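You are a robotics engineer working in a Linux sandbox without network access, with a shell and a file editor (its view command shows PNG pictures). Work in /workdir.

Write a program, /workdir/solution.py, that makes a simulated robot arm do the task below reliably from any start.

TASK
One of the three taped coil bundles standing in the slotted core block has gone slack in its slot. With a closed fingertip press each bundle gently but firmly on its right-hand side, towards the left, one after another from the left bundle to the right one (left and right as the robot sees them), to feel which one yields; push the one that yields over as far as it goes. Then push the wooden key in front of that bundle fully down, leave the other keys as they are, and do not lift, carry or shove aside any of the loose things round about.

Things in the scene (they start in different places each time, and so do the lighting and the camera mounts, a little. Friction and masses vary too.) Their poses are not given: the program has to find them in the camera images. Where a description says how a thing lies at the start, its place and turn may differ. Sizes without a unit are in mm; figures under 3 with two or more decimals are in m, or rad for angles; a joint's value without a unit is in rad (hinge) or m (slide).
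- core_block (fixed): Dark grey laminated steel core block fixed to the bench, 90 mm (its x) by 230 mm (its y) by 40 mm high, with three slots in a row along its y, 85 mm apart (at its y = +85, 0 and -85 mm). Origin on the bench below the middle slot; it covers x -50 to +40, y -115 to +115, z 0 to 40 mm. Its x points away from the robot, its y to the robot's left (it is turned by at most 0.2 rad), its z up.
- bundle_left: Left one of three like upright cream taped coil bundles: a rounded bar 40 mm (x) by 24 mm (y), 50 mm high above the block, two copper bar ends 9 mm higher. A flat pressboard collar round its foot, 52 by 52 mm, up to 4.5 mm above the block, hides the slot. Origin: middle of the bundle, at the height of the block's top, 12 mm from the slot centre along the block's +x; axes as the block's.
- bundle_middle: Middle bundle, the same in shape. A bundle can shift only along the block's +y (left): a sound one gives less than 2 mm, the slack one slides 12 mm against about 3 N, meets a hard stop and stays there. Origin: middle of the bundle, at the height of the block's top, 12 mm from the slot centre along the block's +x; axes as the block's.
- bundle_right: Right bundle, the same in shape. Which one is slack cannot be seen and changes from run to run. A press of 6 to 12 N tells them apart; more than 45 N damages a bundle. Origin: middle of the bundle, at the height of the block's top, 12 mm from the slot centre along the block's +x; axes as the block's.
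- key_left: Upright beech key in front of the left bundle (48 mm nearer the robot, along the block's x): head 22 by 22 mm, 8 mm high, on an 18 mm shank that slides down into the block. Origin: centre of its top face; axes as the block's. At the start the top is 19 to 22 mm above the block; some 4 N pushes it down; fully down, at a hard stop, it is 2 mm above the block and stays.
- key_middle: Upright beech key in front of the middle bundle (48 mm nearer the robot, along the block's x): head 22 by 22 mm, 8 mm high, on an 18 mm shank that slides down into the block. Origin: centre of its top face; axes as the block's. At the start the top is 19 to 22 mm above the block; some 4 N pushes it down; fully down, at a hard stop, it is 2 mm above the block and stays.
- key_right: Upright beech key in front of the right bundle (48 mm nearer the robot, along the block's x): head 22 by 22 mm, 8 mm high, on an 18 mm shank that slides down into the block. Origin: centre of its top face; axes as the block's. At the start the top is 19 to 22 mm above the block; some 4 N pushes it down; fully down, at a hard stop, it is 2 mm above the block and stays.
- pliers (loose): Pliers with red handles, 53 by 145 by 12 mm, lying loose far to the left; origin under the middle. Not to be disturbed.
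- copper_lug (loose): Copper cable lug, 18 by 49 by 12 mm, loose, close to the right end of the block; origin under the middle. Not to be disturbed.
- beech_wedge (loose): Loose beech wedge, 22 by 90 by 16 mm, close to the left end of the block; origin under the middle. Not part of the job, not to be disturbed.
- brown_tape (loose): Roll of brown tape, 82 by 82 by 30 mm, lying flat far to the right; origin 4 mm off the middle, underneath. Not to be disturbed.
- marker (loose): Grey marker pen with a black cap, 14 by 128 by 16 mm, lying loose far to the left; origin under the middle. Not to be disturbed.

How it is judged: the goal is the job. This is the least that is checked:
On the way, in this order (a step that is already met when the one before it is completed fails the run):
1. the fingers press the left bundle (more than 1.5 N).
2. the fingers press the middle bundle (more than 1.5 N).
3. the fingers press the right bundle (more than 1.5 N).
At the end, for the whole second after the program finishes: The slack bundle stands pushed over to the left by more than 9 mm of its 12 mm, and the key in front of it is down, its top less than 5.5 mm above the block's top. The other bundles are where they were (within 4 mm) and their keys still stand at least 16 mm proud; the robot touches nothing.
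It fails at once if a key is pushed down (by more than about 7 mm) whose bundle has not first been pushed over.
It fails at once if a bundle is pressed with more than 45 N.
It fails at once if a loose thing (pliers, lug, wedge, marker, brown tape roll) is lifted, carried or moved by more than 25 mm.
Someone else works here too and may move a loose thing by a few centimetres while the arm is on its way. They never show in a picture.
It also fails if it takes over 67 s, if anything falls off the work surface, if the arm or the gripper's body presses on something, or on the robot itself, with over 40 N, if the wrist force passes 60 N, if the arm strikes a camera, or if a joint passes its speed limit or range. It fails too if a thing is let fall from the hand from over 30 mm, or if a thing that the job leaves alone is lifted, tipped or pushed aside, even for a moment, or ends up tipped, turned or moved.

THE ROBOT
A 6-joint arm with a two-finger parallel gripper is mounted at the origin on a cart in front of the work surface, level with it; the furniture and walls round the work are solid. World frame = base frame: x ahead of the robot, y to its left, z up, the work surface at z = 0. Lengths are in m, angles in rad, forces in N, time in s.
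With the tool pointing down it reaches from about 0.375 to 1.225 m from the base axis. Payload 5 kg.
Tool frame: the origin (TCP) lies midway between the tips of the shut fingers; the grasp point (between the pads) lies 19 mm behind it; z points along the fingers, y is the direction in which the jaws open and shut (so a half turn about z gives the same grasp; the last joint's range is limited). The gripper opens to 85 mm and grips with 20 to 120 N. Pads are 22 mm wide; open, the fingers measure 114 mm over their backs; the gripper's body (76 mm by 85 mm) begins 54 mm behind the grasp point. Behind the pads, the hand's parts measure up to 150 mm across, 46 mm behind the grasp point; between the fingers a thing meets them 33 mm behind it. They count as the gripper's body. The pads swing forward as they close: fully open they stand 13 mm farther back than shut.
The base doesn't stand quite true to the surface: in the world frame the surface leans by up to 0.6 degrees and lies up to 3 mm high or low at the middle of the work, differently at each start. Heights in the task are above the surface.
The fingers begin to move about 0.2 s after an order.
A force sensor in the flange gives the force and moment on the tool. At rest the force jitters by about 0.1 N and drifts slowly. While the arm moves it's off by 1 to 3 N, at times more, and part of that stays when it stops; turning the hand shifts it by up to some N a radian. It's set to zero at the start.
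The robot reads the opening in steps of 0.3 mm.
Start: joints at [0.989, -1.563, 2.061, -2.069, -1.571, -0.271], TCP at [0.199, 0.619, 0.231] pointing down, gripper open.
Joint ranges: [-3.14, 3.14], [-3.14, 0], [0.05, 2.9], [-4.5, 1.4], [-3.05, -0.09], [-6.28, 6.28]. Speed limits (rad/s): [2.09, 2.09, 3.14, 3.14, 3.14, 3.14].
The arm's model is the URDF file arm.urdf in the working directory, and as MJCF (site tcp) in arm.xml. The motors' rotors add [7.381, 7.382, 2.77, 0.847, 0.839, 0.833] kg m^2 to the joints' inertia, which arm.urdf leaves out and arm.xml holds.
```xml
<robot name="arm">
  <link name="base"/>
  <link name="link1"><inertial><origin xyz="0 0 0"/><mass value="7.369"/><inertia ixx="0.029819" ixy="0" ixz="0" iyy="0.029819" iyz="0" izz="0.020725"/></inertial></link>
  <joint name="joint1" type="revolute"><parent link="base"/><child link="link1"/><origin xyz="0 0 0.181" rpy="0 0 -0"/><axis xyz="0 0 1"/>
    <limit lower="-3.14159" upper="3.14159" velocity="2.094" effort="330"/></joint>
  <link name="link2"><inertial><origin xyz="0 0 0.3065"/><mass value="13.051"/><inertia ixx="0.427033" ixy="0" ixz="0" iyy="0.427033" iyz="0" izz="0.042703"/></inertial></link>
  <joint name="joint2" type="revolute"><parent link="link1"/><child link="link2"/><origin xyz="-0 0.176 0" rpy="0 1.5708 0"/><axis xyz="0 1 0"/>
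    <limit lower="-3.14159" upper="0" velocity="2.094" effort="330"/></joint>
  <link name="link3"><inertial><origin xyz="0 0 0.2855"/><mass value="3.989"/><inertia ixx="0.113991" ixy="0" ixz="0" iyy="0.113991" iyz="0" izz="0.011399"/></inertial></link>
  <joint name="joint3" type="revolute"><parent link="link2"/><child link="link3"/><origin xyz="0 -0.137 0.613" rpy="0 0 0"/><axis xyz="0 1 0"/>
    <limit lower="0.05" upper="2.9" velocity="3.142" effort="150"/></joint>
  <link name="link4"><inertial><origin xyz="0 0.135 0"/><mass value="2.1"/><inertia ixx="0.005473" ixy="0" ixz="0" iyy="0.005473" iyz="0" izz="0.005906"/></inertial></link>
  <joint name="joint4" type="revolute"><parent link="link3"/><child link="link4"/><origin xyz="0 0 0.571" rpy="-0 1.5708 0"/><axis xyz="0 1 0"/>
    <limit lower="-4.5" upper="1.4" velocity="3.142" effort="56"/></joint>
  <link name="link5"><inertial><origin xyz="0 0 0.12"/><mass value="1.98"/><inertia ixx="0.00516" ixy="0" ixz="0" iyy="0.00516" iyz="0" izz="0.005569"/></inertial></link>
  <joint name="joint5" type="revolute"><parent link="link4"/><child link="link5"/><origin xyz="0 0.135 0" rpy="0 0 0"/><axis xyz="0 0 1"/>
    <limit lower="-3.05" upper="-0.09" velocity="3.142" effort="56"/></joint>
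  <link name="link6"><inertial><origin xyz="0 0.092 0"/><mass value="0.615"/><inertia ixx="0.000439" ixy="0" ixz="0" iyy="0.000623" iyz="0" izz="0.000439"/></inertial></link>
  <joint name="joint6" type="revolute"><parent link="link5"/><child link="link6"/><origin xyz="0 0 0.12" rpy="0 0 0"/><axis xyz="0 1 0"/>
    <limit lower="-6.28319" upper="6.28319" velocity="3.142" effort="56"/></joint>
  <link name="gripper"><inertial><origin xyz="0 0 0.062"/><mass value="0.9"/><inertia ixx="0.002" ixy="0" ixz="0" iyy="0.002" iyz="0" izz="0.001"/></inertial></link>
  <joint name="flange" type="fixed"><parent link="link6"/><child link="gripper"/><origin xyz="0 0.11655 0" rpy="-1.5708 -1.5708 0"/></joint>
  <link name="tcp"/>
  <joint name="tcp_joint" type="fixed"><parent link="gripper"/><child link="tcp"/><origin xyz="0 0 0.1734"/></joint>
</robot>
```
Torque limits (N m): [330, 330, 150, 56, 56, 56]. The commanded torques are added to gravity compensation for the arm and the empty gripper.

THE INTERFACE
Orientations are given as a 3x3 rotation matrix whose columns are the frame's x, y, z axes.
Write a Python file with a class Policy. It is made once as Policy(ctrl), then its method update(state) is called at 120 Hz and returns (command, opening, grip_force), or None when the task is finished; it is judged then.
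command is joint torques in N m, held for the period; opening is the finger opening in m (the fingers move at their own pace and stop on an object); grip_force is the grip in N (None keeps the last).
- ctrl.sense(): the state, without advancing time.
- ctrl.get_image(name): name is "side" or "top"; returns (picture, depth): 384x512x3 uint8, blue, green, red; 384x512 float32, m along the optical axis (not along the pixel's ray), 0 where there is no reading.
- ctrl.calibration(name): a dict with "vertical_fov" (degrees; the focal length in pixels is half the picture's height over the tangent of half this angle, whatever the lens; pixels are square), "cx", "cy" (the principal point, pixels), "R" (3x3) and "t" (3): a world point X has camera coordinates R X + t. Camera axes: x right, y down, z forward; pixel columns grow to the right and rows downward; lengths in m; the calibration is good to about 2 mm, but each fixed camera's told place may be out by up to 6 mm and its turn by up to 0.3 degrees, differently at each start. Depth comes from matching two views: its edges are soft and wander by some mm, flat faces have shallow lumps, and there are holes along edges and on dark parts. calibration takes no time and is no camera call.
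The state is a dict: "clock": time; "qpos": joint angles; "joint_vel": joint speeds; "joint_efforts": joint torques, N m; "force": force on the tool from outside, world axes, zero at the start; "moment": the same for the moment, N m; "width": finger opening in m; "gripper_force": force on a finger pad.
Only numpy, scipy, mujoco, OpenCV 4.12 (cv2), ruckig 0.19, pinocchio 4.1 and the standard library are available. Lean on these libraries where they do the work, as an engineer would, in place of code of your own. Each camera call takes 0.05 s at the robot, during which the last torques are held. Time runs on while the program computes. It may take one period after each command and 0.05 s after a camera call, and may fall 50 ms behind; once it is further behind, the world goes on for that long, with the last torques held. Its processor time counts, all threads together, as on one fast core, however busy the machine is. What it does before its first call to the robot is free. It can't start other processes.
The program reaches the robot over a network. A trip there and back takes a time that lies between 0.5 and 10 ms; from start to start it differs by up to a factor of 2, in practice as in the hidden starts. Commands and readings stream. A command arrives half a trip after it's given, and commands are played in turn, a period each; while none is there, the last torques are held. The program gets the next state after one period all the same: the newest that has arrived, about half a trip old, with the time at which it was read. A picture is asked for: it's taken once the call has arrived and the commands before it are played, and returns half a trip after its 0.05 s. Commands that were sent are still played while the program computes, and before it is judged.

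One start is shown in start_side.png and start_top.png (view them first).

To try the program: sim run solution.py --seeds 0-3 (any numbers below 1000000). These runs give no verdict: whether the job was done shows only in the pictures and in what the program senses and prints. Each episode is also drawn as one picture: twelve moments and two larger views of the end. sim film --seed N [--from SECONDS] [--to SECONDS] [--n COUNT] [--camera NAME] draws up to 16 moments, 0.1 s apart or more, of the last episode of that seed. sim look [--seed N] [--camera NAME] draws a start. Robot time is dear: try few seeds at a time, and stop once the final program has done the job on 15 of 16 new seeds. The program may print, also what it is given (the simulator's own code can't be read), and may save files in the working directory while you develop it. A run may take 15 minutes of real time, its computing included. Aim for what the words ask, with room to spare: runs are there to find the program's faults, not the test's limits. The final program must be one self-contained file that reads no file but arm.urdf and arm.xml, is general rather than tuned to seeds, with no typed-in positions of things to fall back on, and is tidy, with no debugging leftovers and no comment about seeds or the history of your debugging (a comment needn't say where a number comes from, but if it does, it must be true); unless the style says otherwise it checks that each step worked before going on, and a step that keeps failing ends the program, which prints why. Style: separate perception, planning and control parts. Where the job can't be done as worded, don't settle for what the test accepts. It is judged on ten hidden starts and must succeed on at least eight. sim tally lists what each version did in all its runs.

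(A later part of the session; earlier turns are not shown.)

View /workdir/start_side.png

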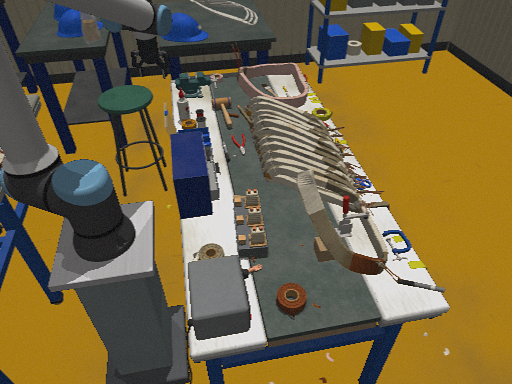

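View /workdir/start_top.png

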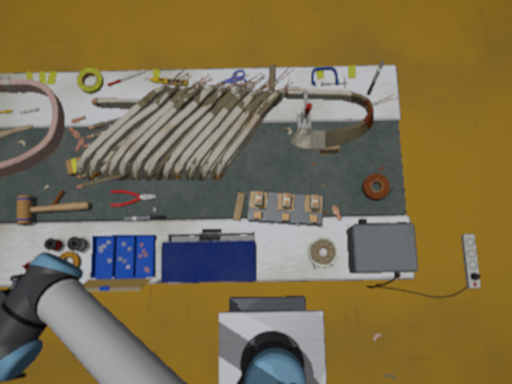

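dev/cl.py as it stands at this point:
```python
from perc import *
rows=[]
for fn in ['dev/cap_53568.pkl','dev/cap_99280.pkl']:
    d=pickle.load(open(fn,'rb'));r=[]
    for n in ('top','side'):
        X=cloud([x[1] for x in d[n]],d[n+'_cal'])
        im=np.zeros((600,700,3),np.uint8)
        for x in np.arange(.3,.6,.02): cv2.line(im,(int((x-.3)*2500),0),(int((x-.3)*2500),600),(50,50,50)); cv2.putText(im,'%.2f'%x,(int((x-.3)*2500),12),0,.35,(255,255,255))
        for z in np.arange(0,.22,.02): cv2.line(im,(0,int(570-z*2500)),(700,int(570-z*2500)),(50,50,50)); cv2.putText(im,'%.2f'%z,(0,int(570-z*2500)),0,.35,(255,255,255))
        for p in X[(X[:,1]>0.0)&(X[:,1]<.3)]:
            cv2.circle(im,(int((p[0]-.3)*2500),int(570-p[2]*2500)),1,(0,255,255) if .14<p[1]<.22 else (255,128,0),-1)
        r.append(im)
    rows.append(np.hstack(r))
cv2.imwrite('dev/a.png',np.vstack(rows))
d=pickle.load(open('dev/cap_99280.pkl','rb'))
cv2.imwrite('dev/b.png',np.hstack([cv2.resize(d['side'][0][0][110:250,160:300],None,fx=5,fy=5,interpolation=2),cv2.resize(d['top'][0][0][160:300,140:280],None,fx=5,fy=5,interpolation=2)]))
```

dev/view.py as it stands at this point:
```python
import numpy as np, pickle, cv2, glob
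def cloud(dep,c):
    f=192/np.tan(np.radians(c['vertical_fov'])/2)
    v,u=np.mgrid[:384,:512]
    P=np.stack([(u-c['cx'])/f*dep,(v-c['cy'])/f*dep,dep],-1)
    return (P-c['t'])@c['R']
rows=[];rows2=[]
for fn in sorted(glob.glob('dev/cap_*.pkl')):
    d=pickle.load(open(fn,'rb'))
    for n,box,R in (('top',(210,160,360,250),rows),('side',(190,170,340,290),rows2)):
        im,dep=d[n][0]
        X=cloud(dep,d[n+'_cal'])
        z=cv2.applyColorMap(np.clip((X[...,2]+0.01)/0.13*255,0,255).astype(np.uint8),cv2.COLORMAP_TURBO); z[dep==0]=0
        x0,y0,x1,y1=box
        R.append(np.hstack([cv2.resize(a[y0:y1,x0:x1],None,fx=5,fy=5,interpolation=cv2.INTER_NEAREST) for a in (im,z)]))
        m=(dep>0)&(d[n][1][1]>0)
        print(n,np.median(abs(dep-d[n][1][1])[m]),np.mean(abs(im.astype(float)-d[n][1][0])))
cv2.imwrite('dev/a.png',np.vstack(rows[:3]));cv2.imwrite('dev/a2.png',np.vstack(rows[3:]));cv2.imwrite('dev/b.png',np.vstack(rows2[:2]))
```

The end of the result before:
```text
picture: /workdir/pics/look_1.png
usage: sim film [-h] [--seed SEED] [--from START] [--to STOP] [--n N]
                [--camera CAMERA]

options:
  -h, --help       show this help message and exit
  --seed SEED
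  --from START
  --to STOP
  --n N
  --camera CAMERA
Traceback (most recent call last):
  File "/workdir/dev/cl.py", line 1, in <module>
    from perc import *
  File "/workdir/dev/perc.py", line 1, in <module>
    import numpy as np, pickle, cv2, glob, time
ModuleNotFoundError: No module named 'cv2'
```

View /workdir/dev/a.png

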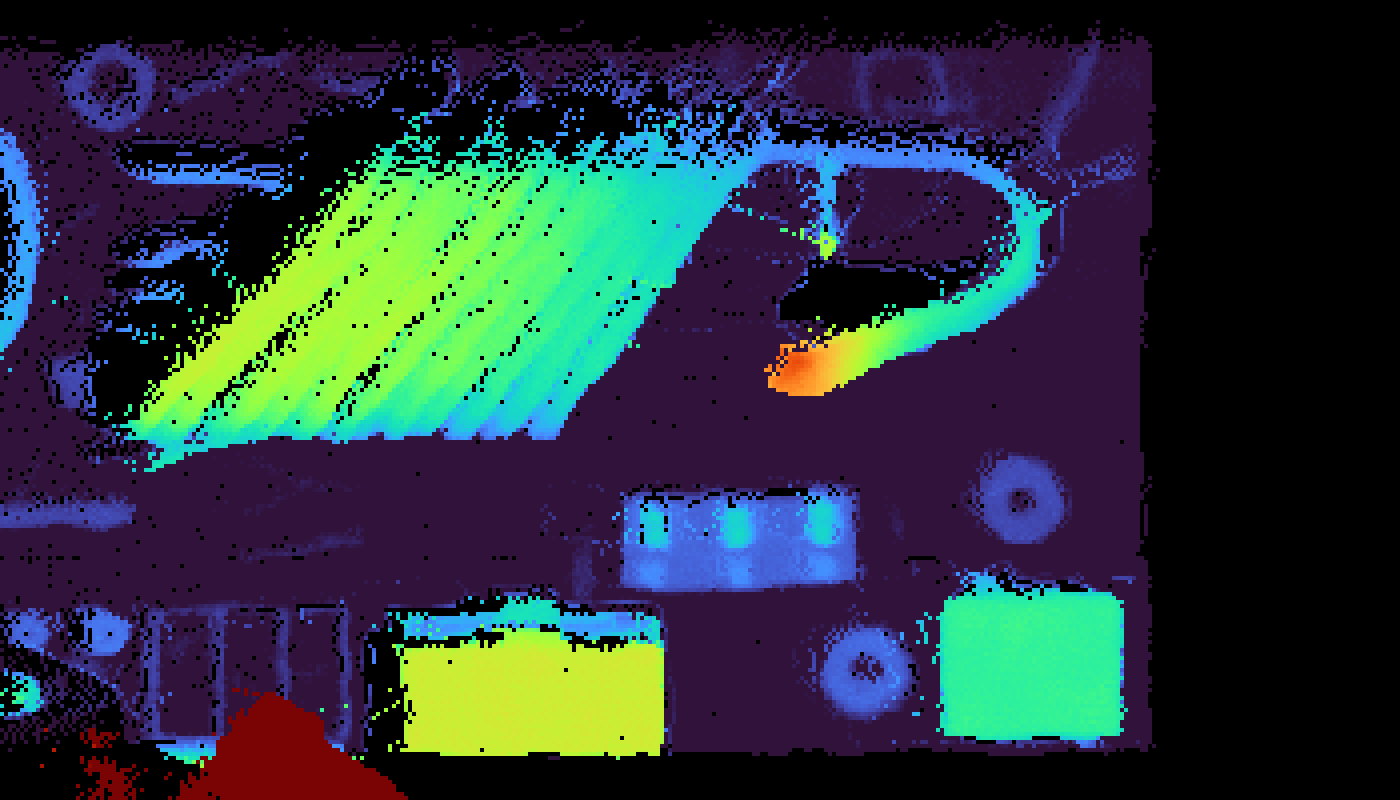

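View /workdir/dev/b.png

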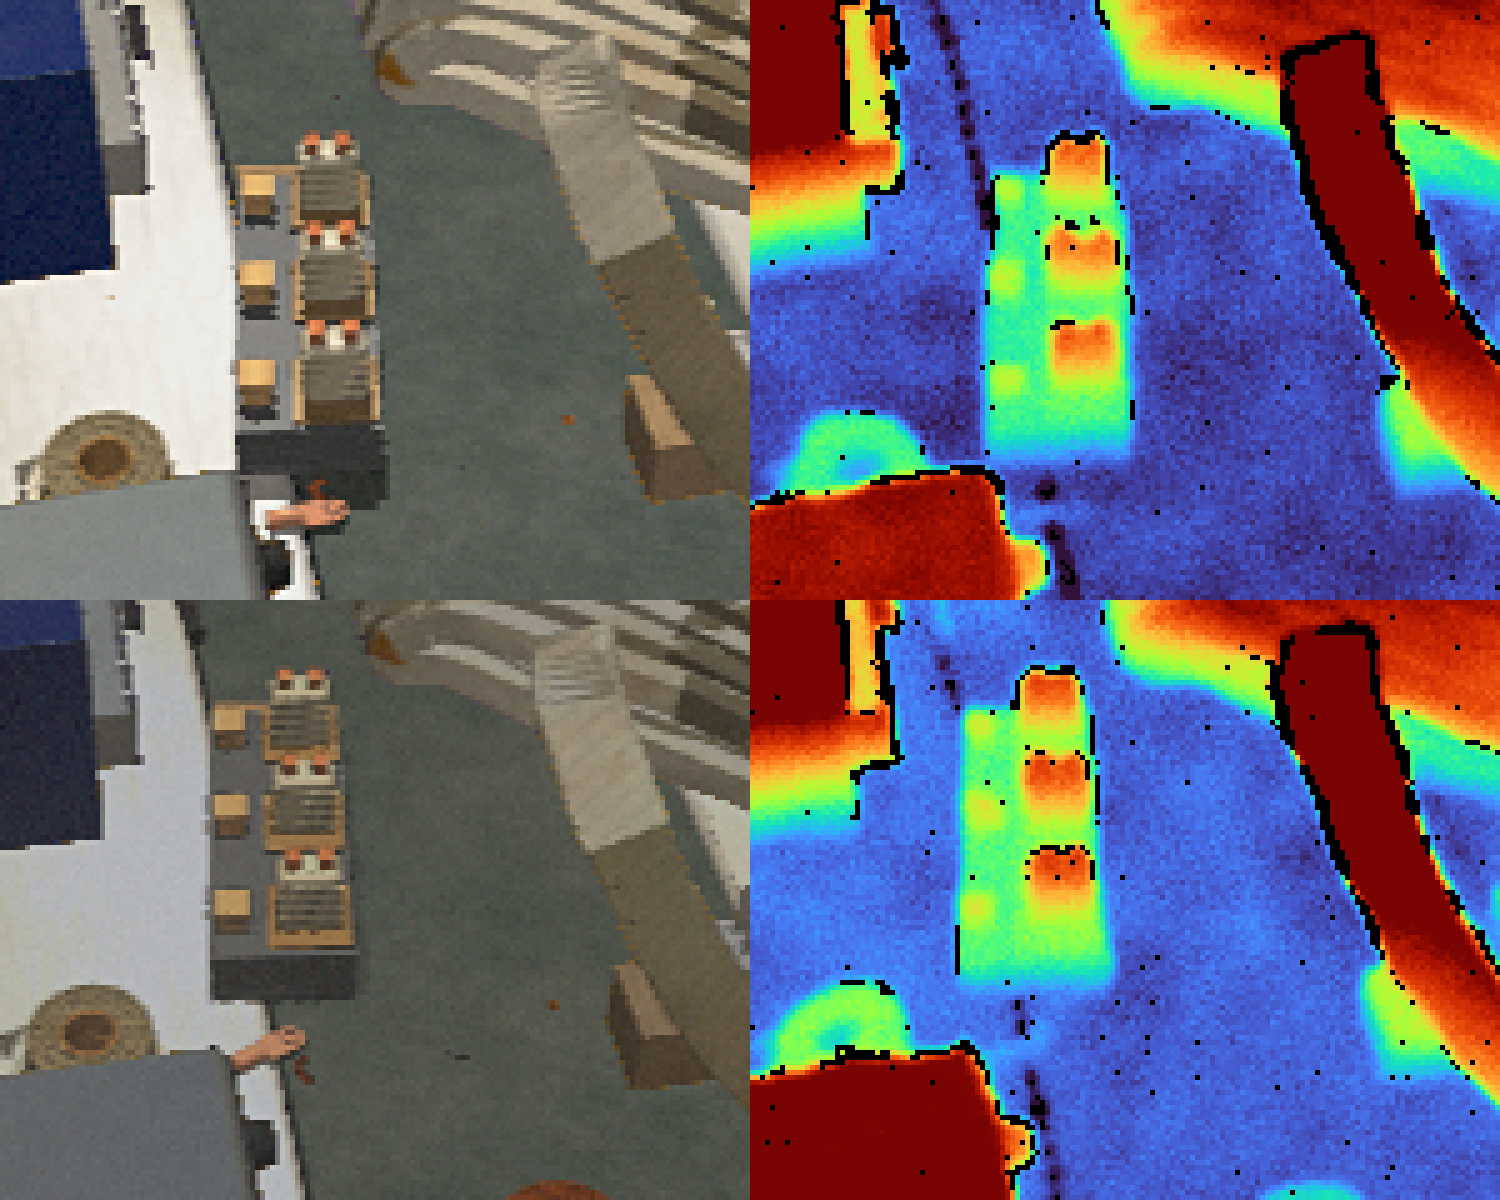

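```bash
cd /workdir; python3 dev/cl.py
```

View /workdir/dev/a.png

View /workdir/dev/b.png

View /workdir/pics/look_1.png

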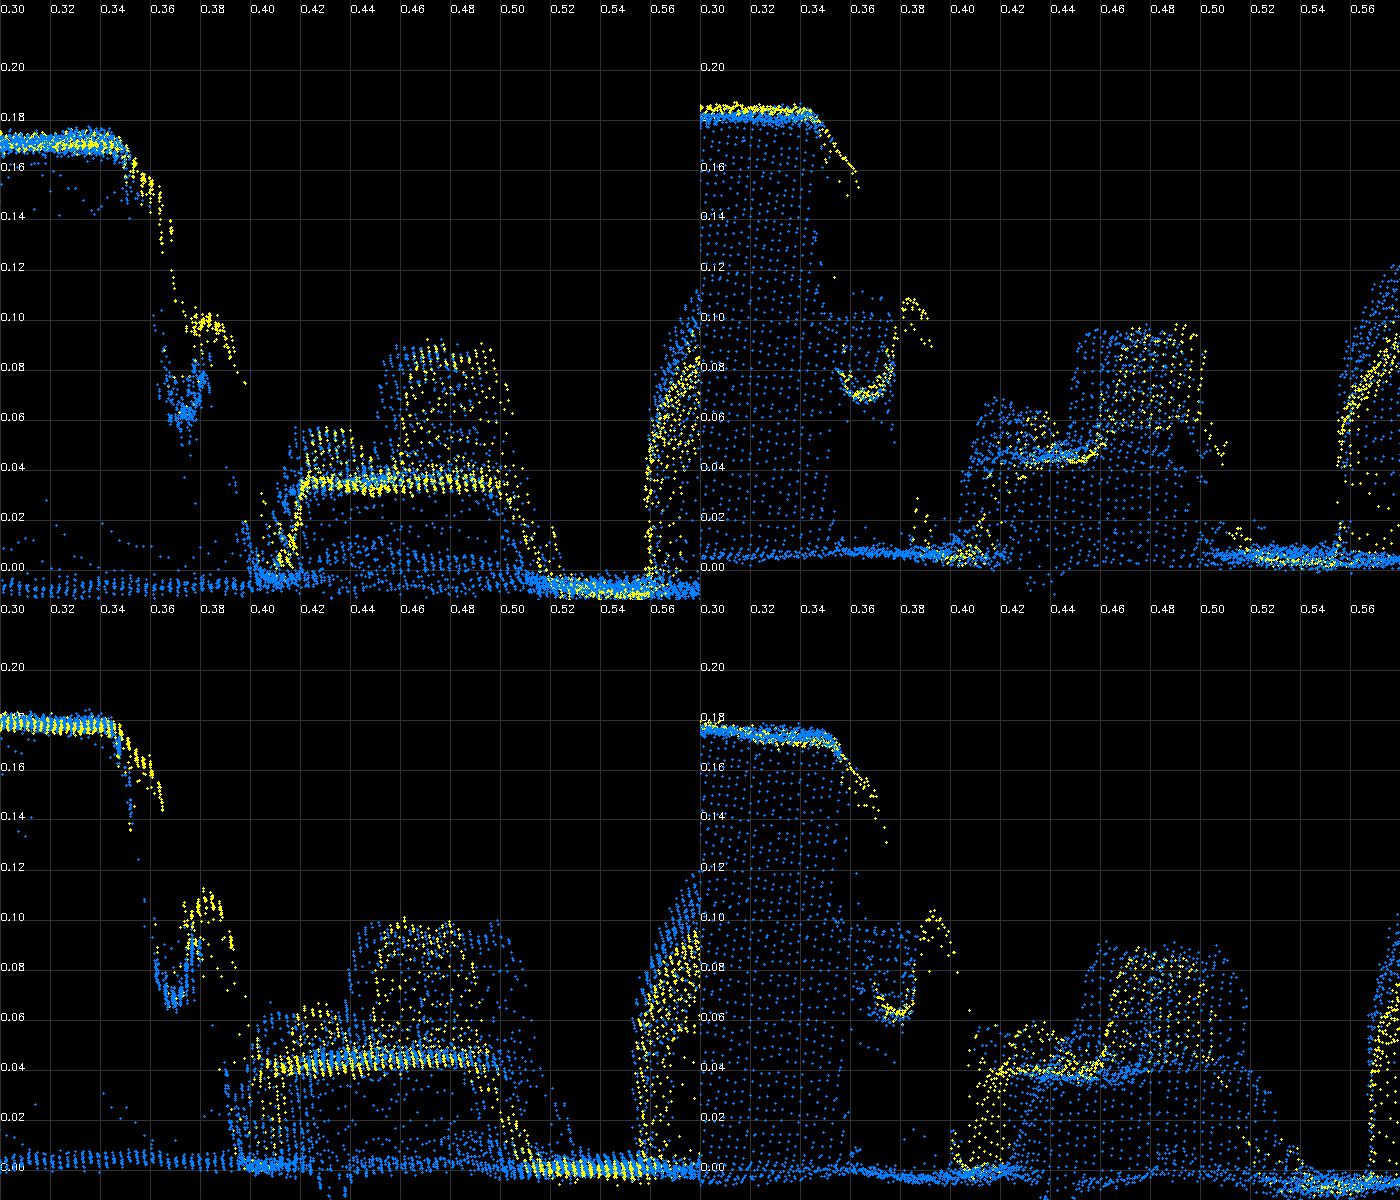

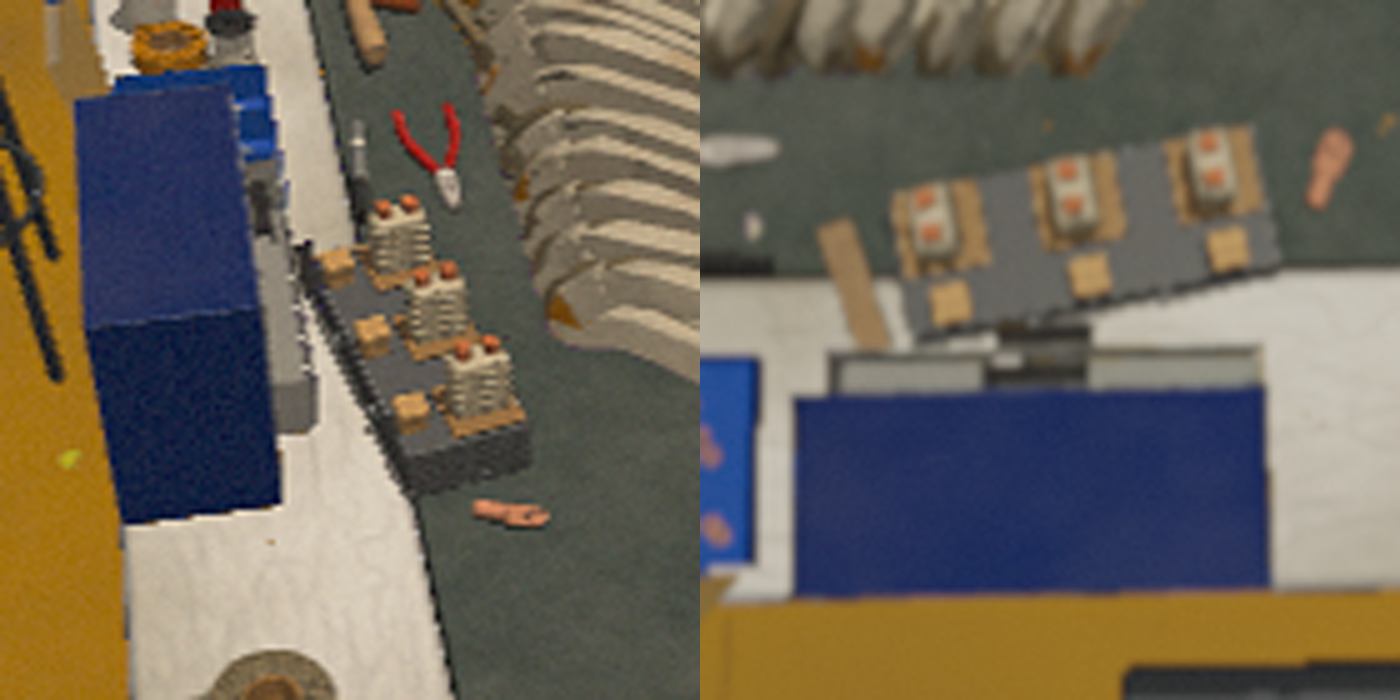

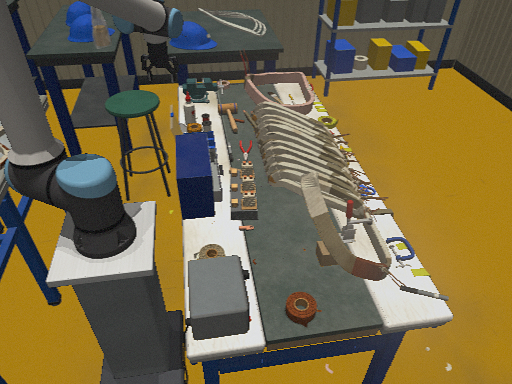

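```bash
cd /workdir; cat > solution.py <<'E'
"""Feel which of three coil bundles is slack, push it over and press its key down.

Perception finds the core block in the depth pictures, planning turns its pose
into hand poses, control moves the hand and presses with a measured force, and
the job strings the steps together and checks each one.  Units: m, rad, N, s.
"""
import itertools
from collections import deque
from dataclasses import dataclass, replace

import cv2
import mujoco
import numpy as np
import ruckig
from scipy import ndimage
from scipy.optimize import least_squares
from scipy.spatial.transform import Rotation

DT = 1 / 120


class StepFailed(Exception):
    """A step of the job did not work; the message says why."""


# ---------------------------------------------------------------- geometry
# The block's frame has its origin on the block's top, at the middle slot.

NAMES = ("left", "middle", "right")
SLOT_Y = (0.085, 0.0, -0.085)
BLOCK_HEIGHT = 0.040
BUNDLE_X, BUNDLE_HALF_X, BUNDLE_HALF_Y = 0.012, 0.020, 0.012
BUNDLE_TOP = 0.050
BUNDLE_TRAVEL = 0.012
KEY_X, KEY_HALF = -0.036, 0.011
KEY_UP, KEY_DOWN = 0.0205, 0.002
PAD_HALF = 0.011


def rot_z(angle):
    c, s = np.cos(angle), np.sin(angle)
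    return np.array([[c, -s, 0.0], [s, c, 0.0], [0.0, 0.0, 1.0]])


def hand_rotation(yaw, lean):
    """Tool pointing down; jaws along world y at yaw 0; lean tips the wrist to +x."""
    c, s = np.cos(lean), np.sin(lean)
    tilt = np.array([[c, 0.0, s], [0.0, 1.0, 0.0], [-s, 0.0, c]])
    return tilt @ rot_z(yaw) @ np.diag([1.0, -1.0, -1.0])


class Boxes:
    """A union of axis-aligned boxes, each given as (x0, x1, y0, y1, z0, z1)."""

    def __init__(self, bounds):
        bounds = np.array(bounds).reshape(-1, 3, 2)
        self.centre = bounds.mean(axis=2)
        self.half = (bounds[..., 1] - bounds[..., 0]) / 2

    def distance(self, points):
        """Signed distance of each point from the nearest box."""
        out = np.abs(points[:, None] - self.centre) - self.half
        outside = np.linalg.norm(np.maximum(out, 0), axis=2)
        return (outside + np.minimum(out.max(axis=2), 0)).min(axis=1)

    def height(self, xy, floor):
        """Height of the top surface over each place."""
        over = (np.abs(xy[..., None, :] - self.centre[:, :2]) <= self.half[:, :2]).all(-1)
        return np.where(over, self.centre[:, 2] + self.half[:, 2], floor).max(axis=-1)


def centred_box(x, y, half_x, half_y, z0, z1):
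    return x - half_x, x + half_x, y - half_y, y + half_y, z0, z1


# The block with its bundles, collars and keys, as it stands at the start.
BLOCK_SHAPE = Boxes([(-0.050, 0.040, -0.115, 0.115, -BLOCK_HEIGHT, 0.0)] + [
    box for y in SLOT_Y for box in (
        centred_box(BUNDLE_X, y, BUNDLE_HALF_X, BUNDLE_HALF_Y, 0.0, BUNDLE_TOP + 0.002),
        centred_box(BUNDLE_X, y, 0.026, 0.026, 0.0, 0.0045),
        centred_box(KEY_X, y, KEY_HALF, KEY_HALF, 0.0, KEY_UP))])

# Envelope of the shut hand in the tool frame.
HAND_SHAPE = Boxes([
    centred_box(0, 0, PAD_HALF, 0.0145, -0.038, 0.0),   # fingertips
    centred_box(0, 0, 0.0195, 0.020, -0.100, -0.038),   # inner links
    centred_box(0, 0, 0.014, 0.042, -0.065, -0.038),    # knuckles
    centred_box(0, 0, 0.014, 0.065, -0.115, -0.065),    # outer links
    centred_box(0, 0, 0.038, 0.043, -0.174, -0.073),    # body
    centred_box(0, 0, 0.050, 0.050, -0.300, -0.174)])   # wrist


@dataclass(frozen=True)
class BlockPose:
    origin: np.ndarray
    yaw: float

    @property
    def axes(self):
        return rot_z(self.yaw)

    def to_world(self, point):
        return self.origin + self.axes @ point

    def to_local(self, points):
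        return (points - self.origin) @ self.axes

    def shifted(self, x=0.0, y=0.0, z=0.0):
        return replace(self, origin=self.to_world((x, y, z)))


# -------------------------------------------------------------- perception

FRAMES = 4                              # depth pictures averaged per camera
CELL = 0.004                            # height map resolution
MAP_CORNER = np.array([0.2, -0.8])      # the map covers the reachable bench
MAP_CELLS = (230, 400)
MIN_MATCH = 0.75
MAX_FIT_ERROR = 0.003
MAX_CAMERA_DISAGREEMENT = 0.025


def point_cloud(ctrl, camera):
    """World points from the mean of a few depth pictures."""
    depths = np.array([ctrl.get_image(camera)[1] for _ in range(FRAMES)])
    cal = ctrl.calibration(camera)
    focal = depths.shape[1] / 2 / np.tan(np.radians(cal["vertical_fov"]) / 2)
    readings = (depths > 0).sum(axis=0)
    row, col = np.nonzero(readings > FRAMES // 2)
    z = depths.sum(axis=0)[row, col] / readings[row, col]
    points = np.column_stack([(col - cal["cx"]) * z / focal, (row - cal["cy"]) * z / focal, z])
    return (points - cal["t"]) @ np.asarray(cal["R"])


def height_map(cloud):
    """Heights over the bench, with holes filled from their nearest neighbours."""
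    cells = np.round((cloud[:, :2] - MAP_CORNER) / CELL).astype(int)
    inside = ((cells >= 0) & (cells < MAP_CELLS)).all(axis=1)
    heights = np.full(MAP_CELLS, -np.inf, np.float32)
    np.maximum.at(heights, tuple(cells[inside].T), cloud[inside, 2].astype(np.float32))
    nearest = ndimage.distance_transform_edt(
        np.isinf(heights), return_distances=False, return_indices=True)
    return heights[tuple(nearest)]


def match_block(cloud):
    """Rough pose of the block, by matching its relief against the height map."""
    heights = np.clip(height_map(cloud), 0.0, 0.11)
    half = np.array([16, 33])
    grid = CELL * np.stack(np.mgrid[-half[0]:half[0] + 1, -half[1]:half[1] + 1], axis=-1)
    best_score, best = -1.0, None
    for yaw in np.linspace(-0.24, 0.24, 13):
        relief = BLOCK_SHAPE.height(grid @ rot_z(yaw)[:2, :2], -BLOCK_HEIGHT)
        scores = cv2.matchTemplate(heights, relief.astype(np.float32), cv2.TM_CCOEFF_NORMED)
        _, score, _, (col, row) = cv2.minMaxLoc(scores)
        if score > best_score:
            xy = MAP_CORNER + CELL * (half + (row, col))
            best_score, best = score, BlockPose(np.append(xy, BLOCK_HEIGHT), yaw)
    if best_score < MIN_MATCH:
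        raise StepFailed(f"nothing on the bench looks like the block (match {best_score:.2f})")
    return best


def fit_block(cloud, pose):
    """Refine the pose on one camera's points; None if they do not fit the block."""
    for _ in range(2):
        x, y, z = pose.to_local(cloud).T
        points = cloud[(np.abs(x + 0.005) < 0.053) & (np.abs(y) < 0.123)
                       & (z > -0.028) & (z < 0.075)]
        if len(points) < 500:
            return None
        fit = least_squares(
            lambda p: BLOCK_SHAPE.distance(BlockPose(p[:3], p[3]).to_local(points)),
            np.append(pose.origin, pose.yaw), loss="soft_l1", f_scale=0.003,
            x_scale=[1, 1, 1, 10], xtol=1e-4, ftol=1e-4, max_nfev=20)
        pose = BlockPose(fit.x[:3], fit.x[3])
    return pose if np.median(np.abs(fit.fun)) < MAX_FIT_ERROR else None


def survey(ctrl):
    """The block's pose, and the tall things round it as points in its frame."""
    top_cloud, side_cloud = point_cloud(ctrl, "top"), point_cloud(ctrl, "side")
    top = fit_block(top_cloud, match_block(top_cloud))
    if top is None:
        raise StepFailed("the top picture does not fit the block's shape")

    # The cameras' errors are independent, so their mean is better than either.
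    origin = top.origin.copy()
    side = fit_block(side_cloud, top)
    if side and np.linalg.norm(side.origin - origin) < MAX_CAMERA_DISAGREEMENT:
        origin = (origin + side.origin) / 2
    # The bench's height is known better than the cameras can tell it.
    origin[2] = BLOCK_HEIGHT + 0.3 * (origin[2] - BLOCK_HEIGHT)

    # Taken relative to the same camera's block, these are free of its offset.
    points = top.to_local(top_cloud)
    x, y, z = points.T
    on_block = (x > -0.054) & (x < 0.055) & (np.abs(y) < 0.125) & (z < 0.07)
    near = (np.abs(x) < 0.15) & (np.abs(y) < 0.22) & (z > 0.0) & (z < 0.3)
    return BlockPose(origin, top.yaw), points[near & ~on_block]


# ---------------------------------------------------------------- planning
# A hand pose is the vector (x, y, z, yaw, lean) of the TCP in the world.

TRAVEL_HEIGHT = 0.22        # above the block's top, on the way to it
HOVER_HEIGHT = 0.085        # above the block's top, clear of the bundles
PRESS_HEIGHT = 0.034        # fingertip above the block's top when touching a bundle
GAP_MIDDLE = (SLOT_Y[0] - SLOT_Y[1]) / 2
MIN_YIELD = 0.006           # more than a sound bundle gives, less than the slack one


@dataclass(frozen=True)
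class KeyStance:
    """How the hand stands on a key: offset along the block's x, turn and lean."""
    offset: float
    turn: float
    lean: float


def hand_pose(block, point, turn=0.0, lean=0.0):
    """TCP at a point of the block's frame; jaws along the block's y at turn 0."""
    return np.append(block.to_world(point), (block.yaw + turn, lean))


def side_press_pose(block, slot):
    """In the gap right of a bundle, the flat side of the shut fingers towards it."""
    return hand_pose(block, (BUNDLE_X, SLOT_Y[slot] - GAP_MIDDLE, PRESS_HEIGHT), np.pi / 2)


def front_touch_pose(block, slot):
    """Over the key, facing the front of the pushed-over bundle."""
    return hand_pose(block, (KEY_X + 0.002, SLOT_Y[slot] + BUNDLE_TRAVEL, PRESS_HEIGHT))


def key_press_pose(block, slot, stance):
    return hand_pose(block, (KEY_X + stance.offset, SLOT_Y[slot], PRESS_HEIGHT),
                     stance.turn, stance.lean)


def at_height(block, pose, height):
    raised = pose.copy()
    raised[2] = block.origin[2] + height
    return raised


def choose_key_stance(block, surroundings, slot):
    """The stance that keeps the hand clearest of the pushed-over bundle and the
    surroundings when the key is down; upright and centred where there is room."""
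    key = np.array([KEY_X, SLOT_Y[slot], KEY_DOWN])
    across = BUNDLE_TRAVEL + SLOT_Y[slot] + np.linspace(-1, 1, 7) * BUNDLE_HALF_Y
    front = BUNDLE_X - BUNDLE_HALF_X
    bundle = [(x, y, z) for y in across
              for x, z in ((front, BUNDLE_TOP), (front + 0.004, BUNDLE_TOP + 0.009))]
    close = surroundings[HAND_SHAPE.distance((surroundings - key) * (1, 1, -1)) < 0.035]
    obstacles = np.vstack([bundle, close])

    def merit(stance):
        rotation = block.axes.T @ hand_rotation(block.yaw + stance.turn, stance.lean)
        tip = key + (stance.offset, 0, 0)
        clearance = HAND_SHAPE.distance((obstacles - tip) @ rotation).min()
        awkwardness = 0.1 * abs(stance.offset) + 0.002 * abs(stance.turn) + 0.01 * abs(stance.lean)
        return min(clearance, 0.011) - awkwardness

    options = itertools.product((-0.003, -0.0015, 0.0, 0.0015, 0.003, 0.0045),
                                (-0.2, 0.0, 0.2), (0.0, 0.04, 0.08))
    return max((KeyStance(*option) for option in options), key=merit)


def find_slack(face_offsets):
    """Which bundle gave way, from where each pressed face ended up relative to its
    slot.  Returns it, how far it went beyond the sound ones, and their offset."""
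    low, middle, high = np.argsort(face_offsets)
    sound = (face_offsets[low] + face_offsets[middle]) / 2
    if (face_offsets[high] - face_offsets[middle] < MIN_YIELD
            or face_offsets[middle] - face_offsets[low] > MIN_YIELD / 2):
        return None
    return int(high), face_offsets[high] - sound, sound


# ----------------------------------------------------------------- control

@dataclass(frozen=True)
class Pace:
    speed: float
    acceleration: float
    force_limit: float      # a change of force beyond this means a collision


FAST = Pace(0.35, 0.8, 25.0)
CAREFUL = Pace(0.06, 0.3, 12.0)
PRESS_SPEED = 0.010
PRESS_ADMITTANCE = 0.003    # m/s for each newton short of the wanted force


class Arm:
    """Joint servo that follows a hand pose.  Motions are generators which advance
    the wanted pose by one period each time they are resumed."""

    KP, KD, KI = 450.0, 32.0, 1800.0
    FRICTION = np.array([0.0, 0.0, 0.0, 0.0, 0.0, 0.0])
    MAX_INTEGRAL = np.array([30.0, 30.0, 15.0, 5.0, 5.0, 5.0])
    MAX_TORQUE = np.array([330.0, 330.0, 150.0, 56.0, 56.0, 56.0]) / 2

    def __init__(self):
        self.model = mujoco.MjModel.from_xml_path("arm.xml")
        self.model.opt.gravity[:] = 0
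        self.data = mujoco.MjData(self.model)
        self.site = self.model.site("tcp").id
        self.forces = deque(maxlen=24)
        self.integral = np.zeros(6)
        self.state = self.tip = self.pose = self.q_ref = None
        self.qd_ref = np.zeros(6)

    def _kinematics(self, q):
        self.data.qpos[:] = q
        mujoco.mj_kinematics(self.model, self.data)
        return (self.data.site_xpos[self.site].copy(),
                self.data.site_xmat[self.site].reshape(3, 3).copy())

    def _joints_for(self, pose, q):
        """Inverse kinematics by Newton steps from the nearby joint angles q."""
        wanted = hand_rotation(*pose[3:])
        jacobian = np.zeros((6, 6))
        for _ in range(2):
            position, rotation = self._kinematics(q)
            mujoco.mj_comPos(self.model, self.data)
            mujoco.mj_jacSite(self.model, self.data, jacobian[:3], jacobian[3:], self.site)
            turn = Rotation.from_matrix(wanted @ rotation.T).as_rotvec()
            q = q + np.linalg.solve(jacobian, np.append(pose[:3] - position, turn))
        return q

    def observe(self, state):
        self.state = state
        self.forces.append(np.asarray(state["force"]))
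        self.tip, rotation = self._kinematics(state["qpos"])
        if self.pose is None:
            self.pose = np.append(self.tip, (np.arctan2(rotation[1, 0], rotation[0, 0]), 0.0))
            self.q_ref = self._joints_for(self.pose, np.array(state["qpos"]))

    def torques(self):
        """Computed-torque PID towards the wanted pose."""
        q_ref = self._joints_for(self.pose, self.q_ref)
        qd_ref = (q_ref - self.q_ref) / DT
        qdd_ref = np.clip((qd_ref - self.qd_ref) / DT, -8.0, 8.0)
        error = self.q_ref - self.state["qpos"]
        speed_error = self.qd_ref - self.state["joint_vel"]
        self.q_ref, self.qd_ref = q_ref, qd_ref

        self.data.qpos[:], self.data.qvel[:] = self.state["qpos"], qd_ref
        mujoco.mj_forward(self.model, self.data)
        mass = np.zeros((6, 6))
        for column, unit in zip(mass, np.eye(6)):
            mujoco.mj_mulM(self.model, self.data, column, unit)
        self.integral = np.clip(self.integral + self.KI * DT * mass @ error,
                                -self.MAX_INTEGRAL, self.MAX_INTEGRAL)
        torque = (mass @ (qdd_ref + self.KP * error + self.KD * speed_error) + self.integral
                  + self.data.qfrc_bias + self.FRICTION * np.tanh(qd_ref / 0.004))
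        return np.clip(torque, -self.MAX_TORQUE, self.MAX_TORQUE)

    def force(self, samples=4):
        """Mean of the latest force readings."""
        return np.mean(list(self.forces)[-samples:], axis=0)

    def wait(self, seconds):
        for _ in range(round(seconds / DT)):
            yield

    def move(self, goal, pace, guarded=True):
        """Go straight to a pose, by the shorter of the two equivalent turns."""
        goal = np.array(goal)
        goal[3] += np.pi * np.round((self.pose[3] - goal[3]) / np.pi)
        request, path = ruckig.InputParameter(5), ruckig.Trajectory(5)
        request.current_position, request.target_position = list(self.pose), list(goal)
        request.max_velocity = [pace.speed] * 3 + [1.2, 0.3]
        request.max_acceleration = [pace.acceleration] * 3 + [3.0, 1.0]
        request.max_jerk = [8 * a for a in request.max_acceleration]
        request.synchronization = ruckig.Synchronization.Phase
        ruckig.Ruckig(5).calculate(request, path)

        start, rest_force = self.pose, self.force()
        for t in np.arange(DT, path.duration + DT, DT):
            self.pose = np.array(path.at_time(min(t, path.duration))[0])
            yield
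            if guarded and np.linalg.norm(self.force() - rest_force) > pace.force_limit:
                where = np.round(self.tip, 3)
                yield from self.move(start, CAREFUL, guarded=False)
                raise StepFailed(f"the hand met something unexpected at {where}")

    def press(self, direction, wanted_force, reach):
        """Advance until something holds still against the wanted force; returns the
        TCP's place there.  Backs off and fails if nothing does within reach."""
        yield from self.wait(0.35)
        rest_force, start = self.force(self.forces.maxlen), self.pose
        held = deque(maxlen=round(0.3 / DT))
        speed = 0.0
        for _ in range(round((reach / PRESS_SPEED + 3.0) / DT)):
            force = (rest_force - self.force()) @ direction
            if force > 0.8 * wanted_force:
                held.append(self.tip)
            else:
                held.clear()
            if len(held) == held.maxlen and abs((held[-1] - held[0]) @ direction) < 0.0002:
                return self.tip
            if ((self.tip - start[:3]) @ direction > reach
                    or np.linalg.norm(self.force() - rest_force) > wanted_force + 15.0):
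                break
            wanted_speed = min(PRESS_ADMITTANCE * (wanted_force - force), PRESS_SPEED)
            speed = min(wanted_speed, speed + 0.05 * DT)
            self.pose = self.pose + np.append(direction * speed * DT, (0.0, 0.0))
            yield
        yield from self.move(start, CAREFUL, guarded=False)
        raise StepFailed(f"no steady {wanted_force:.0f} N contact within {1000 * reach:.0f} mm")


# --------------------------------------------------------------------- job

GRIP_FORCE = 60.0
BUNDLE_FORCE = 9.0
TOUCH_FORCE = 4.0
KEY_FORCE = 14.0


class Job:
    """The steps of the task, in order."""

    def __init__(self, arm, block, surroundings):
        self.arm, self.block = arm, block
        self.stances = [choose_key_stance(block, surroundings, slot) for slot in range(3)]

    def run(self):
        try:
            yield from self.approach()
            slot = yield from self.feel_bundles()
            yield from self.locate_front(slot)
            yield from self.press_key(slot)
            print(f"done: the {NAMES[slot]} bundle is pushed over and its key is down")
        except StepFailed as reason:
            print(f"stopped: {reason}")
        yield from self.rise(HOVER_HEIGHT + 0.03, guarded=False)
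        yield from self.arm.wait(0.3)

    def rise(self, height, guarded=True):
        if self.arm.pose[2] < self.block.origin[2] + height:
            goal = at_height(self.block, self.arm.pose, height)
            yield from self.arm.move(goal, replace(CAREFUL, speed=0.12), guarded)

    def go_down_to(self, pose):
        """Reach a pose among the bundles from above."""
        yield from self.rise(HOVER_HEIGHT)
        yield from self.arm.move(at_height(self.block, pose, HOVER_HEIGHT), FAST)
        yield from self.arm.move(pose, CAREFUL)

    def approach(self):
        first = side_press_pose(self.block, 0)
        yield from self.arm.move(at_height(self.block, first, TRAVEL_HEIGHT), FAST)
        if self.arm.state["width"] > 0.003:
            raise StepFailed("the fingers did not shut")

    def press_bundle(self, slot):
        """Press a bundle to the left; returns its face's offset from the expected place."""
        start = side_press_pose(self.block, slot)
        left = self.block.axes[:, 1]
        yield from self.go_down_to(start)
        tip = yield from self.arm.press(left, BUNDLE_FORCE, reach=0.048)
        yield from self.arm.move(self.arm.pose - np.append(0.012 * left, (0, 0)), CAREFUL, False)
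        return self.block.to_local(tip)[1] + PAD_HALF - (SLOT_Y[slot] - BUNDLE_HALF_Y)

    def feel_bundles(self):
        offsets = []
        for slot in range(3):
            offsets.append((yield from self.press_bundle(slot)))
        print("face offsets, mm:", np.round(1000 * np.array(offsets), 1))
        found = find_slack(offsets)
        if found is None:
            raise StepFailed("no single bundle yielded")
        slot, travel, sound = found
        self.block = self.block.shifted(y=sound - 0.001)
        return slot

    def locate_front(self, slot):
        start = front_touch_pose(self.block, slot)
        yield from self.go_down_to(start)
        tip = yield from self.arm.press(self.block.axes[:, 0], TOUCH_FORCE, reach=0.030)
        error = self.block.to_local(tip)[0] + PAD_HALF - (BUNDLE_X - BUNDLE_HALF_X)
        print("front offset, mm:", round(1000 * error, 1))
        self.block = self.block.shifted(x=error)

    def press_key(self, slot):
        yield from self.arm.move(key_press_pose(self.block, slot, self.stances[slot]), CAREFUL, False)
        tip = yield from self.arm.press(np.array([0.0, 0.0, -1.0]), KEY_FORCE, reach=0.042)
        print("key stop, mm:", np.round(1000 * self.block.to_local(tip), 1), self.stances[slot])


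class Policy:
    def __init__(self, ctrl):
        self.arm = Arm()
        self.steps = iter(())
        for _ in range(3):
            try:
                self.steps = Job(self.arm, *survey(ctrl)).run()
                return
            except StepFailed as reason:
                print(f"looking for the block failed: {reason}")
        print("stopped: the block was not found")

    def update(self, state):
        self.arm.observe(state)
        try:
            next(self.steps)
        except StopIteration:
            return None
        return self.arm.torques(), 0.0, GRIP_FORCE
E
cat > dev/logtail.py <<'E'

import pickle,time
_P=Policy
_survey=survey
_keep={}
def survey(ctrl):
    r=_survey(ctrl); _keep['survey']=(r[0].origin,r[0].yaw,r[1]); print('block',r[0]); return r
class Policy(_P):
    def __init__(s,ctrl):
        super().__init__(ctrl); s.log=[]; s.tag=abs(hash(float(ctrl.calibration('top')['t'][0])))%100000; print('tag',s.tag)
    def update(s,st):
        t=time.process_time(); r=super().update(st); t=time.process_time()-t
        a=s.arm
        if r is None:
            pickle.dump(dict(log=np.array(s.log),**_keep),open(f'/workdir/dev/log_{s.tag}.pkl','wb'))
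        else: s.log.append(np.r_[st['clock'],a.tip,a.pose,st['force'],st['qpos'],st['joint_vel'],a.q_ref,a.qd_ref,r[0],a.integral,t,st['width']])
        return r
E
cat > dev/run.sh <<'E'
cd /workdir; cat solution.py dev/logtail.py > dev/logged.py; sim run dev/logged.py --seeds $1
E
cat > dev/off.py <<'E'
import sys,glob,pickle,time,numpy as np
sys.path.insert(0,'/workdir')
import solution as S
S.FRAMES=3
class C:
    def __init__(s,d): s.d=d;s.i=0
    def get_image(s,n): s.i+=1; return s.d[n][s.i%3]
    def calibration(s,n): return s.d[n+'_cal']
for fn in sorted(glob.glob('dev/cap_*.pkl')):
    d=pickle.load(open(fn,'rb'));t=time.time()
    b,p=S.survey(C(d)); print(fn,b,len(p))
    for k in range(3):
        st=S.choose_key_stance(b,p,k)
        R=b.axes.T@S.hand_rotation(b.yaw+st.turn,st.lean)
        print('   ',st,'clear',S.HAND_SHAPE.distance((p-[S.KEY_X+st.offset,S.SLOT_Y[k],.002])@R).min().round(4),
          'side',S.HAND_SHAPE.distance((p-[.012,S.SLOT_Y[k]-.03,.034])@S.hand_rotation(np.pi/2,0)).min().round(4),
          'front',S.HAND_SHAPE.distance((p-[-.034,S.SLOT_Y[k]+.012,.034])@S.hand_rotation(0,0)).min().round(4))
    print(time.time()-t)
a=S.Arm();a.observe(d['state']);print(a.pose,a.q_ref,a.torques())
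E
python3 dev/off.py
```

```text
Traceback (most recent call last):
  File "/workdir/dev/off.py", line 11, in <module>
    b,p=S.survey(C(d)); print(fn,b,len(p))
        ~~~~~~~~^^^^^^
  File "/workdir/solution.py", line 185, in survey
    raise StepFailed("the top picture does not fit the block's shape")
solution.StepFailed: the top picture does not fit the block's shape
```

```bash
cd /workdir; cat > dev/dbg.py <<'E'
exec(open('dev/off.py').read().split('for fn')[0])
import cv2
for fn in sorted(glob.glob('dev/cap_*.pkl')):
    d=pickle.load(open(fn,'rb'));c=S.point_cloud(C(d),'top');p=S.match_block(c);print(p,S.fit_block(c,p))
E
python3 dev/dbg.py
```

```text
BlockPose(origin=array([1.028, 0.108, 0.04 ]), yaw=np.float64(-0.15999999999999998)) None
BlockPose(origin=array([ 0.464, -0.004,  0.04 ]), yaw=np.float64(-0.12)) BlockPose(origin=array([ 0.46497981, -0.0055064 ,  0.0363891 ]), yaw=np.float64(-0.13705723046889923))
BlockPose(origin=array([0.468, 0.124, 0.04 ]), yaw=np.float64(-0.07999999999999999)) BlockPose(origin=array([0.46594675, 0.12404142, 0.03415427]), yaw=np.float64(-0.06157181116977916))
BlockPose(origin=array([ 0.46, -0.04,  0.04]), yaw=np.float64(0.0)) BlockPose(origin=array([ 0.46173962, -0.04123949,  0.03412657]), yaw=np.float64(0.024960799652646835))
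BlockPose(origin=array([ 0.468, -0.036,  0.04 ]), yaw=np.float64(-0.19999999999999998)) BlockPose(origin=array([ 0.46601192, -0.0349622 ,  0.04738986]), yaw=np.float64(-0.19701618629400217))
BlockPose(origin=array([0.464, 0.16 , 0.04 ]), yaw=np.float64(0.16000000000000003)) BlockPose(origin=array([0.46174556, 0.16031325, 0.04303355]), yaw=np.float64(0.1692597909858106))
```

```bash
cd /workdir; python3 - <<'E'
s=open('solution.py').read()
s=s.replace('''        relief = BLOCK_SHAPE.height(grid @ rot_z(yaw)[:2, :2], -BLOCK_HEIGHT)
        scores = cv2.matchTemplate(heights, relief.astype(np.float32), cv2.TM_CCOEFF_NORMED)
        _, score, _, (col, row) = cv2.minMaxLoc(scores)
''','''        relief = BLOCK_HEIGHT + BLOCK_SHAPE.height(grid @ rot_z(yaw)[:2, :2], -BLOCK_HEIGHT)
        misfits = cv2.matchTemplate(heights, relief.astype(np.float32), cv2.TM_SQDIFF)
        misfit, _, (col, row), _ = cv2.minMaxLoc(misfits)
        score = 1 - misfit / (relief.size * relief.var())
''').replace("MIN_MATCH = 0.75","MIN_MATCH = 0.4                         # share of the relief's variance explained")
open('solution.py','w').write(s)
E
sed 's/    if best_score < MIN_MATCH/    print(best_score)\n&/' solution.py > dev/s2.py; sed 's/import solution as S/import s2 as S/' dev/off.py > dev/off2.py; python3 dev/off2.py
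```

```text
0.8341707424179542
dev/cap_33840.pkl BlockPose(origin=array([ 0.47847218, -0.04606295,  0.04022331]), yaw=np.float64(-0.16301139185173757)) 1629
    KeyStance(offset=-0.003, turn=0.0, lean=0.0) clear 0.0477 side 0.0789 front 0.0612
    KeyStance(offset=-0.003, turn=0.0, lean=0.0) clear 0.0622 side 0.0625 front 0.0638
    KeyStance(offset=-0.003, turn=0.0, lean=0.0) clear 0.0507 side 0.0656 front 0.0695
0.5735721588134766
0.8605568473247245
dev/cap_51328.pkl BlockPose(origin=array([ 0.46701703, -0.00769337,  0.04032646]), yaw=np.float64(-0.13705723046889923)) 2158
    KeyStance(offset=-0.003, turn=0.0, lean=0.0) clear 0.0289 side 0.0677 front 0.0482
    KeyStance(offset=-0.003, turn=0.0, lean=0.0) clear 0.0405 side 0.0771 front 0.0501
    KeyStance(offset=-0.003, turn=0.0, lean=0.0) clear 0.0628 side 0.0749 front 0.0825
0.40386533737182617
0.829553932460377
dev/cap_53568.pkl BlockPose(origin=array([0.46525898, 0.12321567, 0.03993873]), yaw=np.float64(-0.06157181116977916)) 3498
    KeyStance(offset=-0.003, turn=0.2, lean=0.0) clear 0.0129 side 0.043 front 0.0295
    KeyStance(offset=-0.003, turn=0.0, lean=0.0) clear 0.0108 side 0.0553 front 0.0234
    KeyStance(offset=-0.003, turn=0.0, lean=0.0) clear 0.0209 side 0.0572 front 0.0349
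0.516747236251831
0.8675558704591803
dev/cap_57040.pkl BlockPose(origin=array([ 0.46410986, -0.0383007 ,  0.03821443]), yaw=np.float64(0.025407856632446324)) 2058
    KeyStance(offset=-0.003, turn=0.0, lean=0.0) clear 0.0188 side 0.0533 front 0.0314
    KeyStance(offset=-0.003, turn=0.0, lean=0.0) clear 0.0486 side 0.0688 front 0.0459
    KeyStance(offset=-0.003, turn=0.0, lean=0.0) clear 0.0571 side 0.0679 front 0.0731
0.37982177734375
0.7148150108063185
dev/cap_66512.pkl BlockPose(origin=array([ 0.46461335, -0.03177512,  0.0408424 ]), yaw=np.float64(-0.19701618629400217)) 1634
    KeyStance(offset=-0.003, turn=0.0, lean=0.0) clear 0.0369 side 0.0702 front 0.0512
    KeyStance(offset=-0.003, turn=0.0, lean=0.0) clear 0.0482 side 0.0757 front 0.0516
    KeyStance(offset=-0.003, turn=0.0, lean=0.0) clear 0.0444 side 0.073 front 0.0656
0.7231757640838623
0.7650605175415319
dev/cap_99280.pkl BlockPose(origin=array([0.46663353, 0.15644737, 0.04020379]), yaw=np.float64(0.1692597909858106)) 3938
    KeyStance(offset=0.0, turn=0.0, lean=0.0) clear 0.0096 side 0.0349 front 0.0152
    KeyStance(offset=-0.003, turn=0.0, lean=0.04) clear 0.0086 side 0.0485 front 0.0169
    KeyStance(offset=-0.003, turn=0.0, lean=0.0) clear 0.031 side 0.0732 front 0.0439
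0.7345867156982422
[0.19849828 0.61843882 0.23054976 1.26001177 0.        ] [ 0.98901092 -1.563415    2.06287543 -2.07026312 -1.57079279 -0.27099718] [-0.15878548 -2.32742918  1.7356989  -0.63760455  0.07678129  0.08671589]
```

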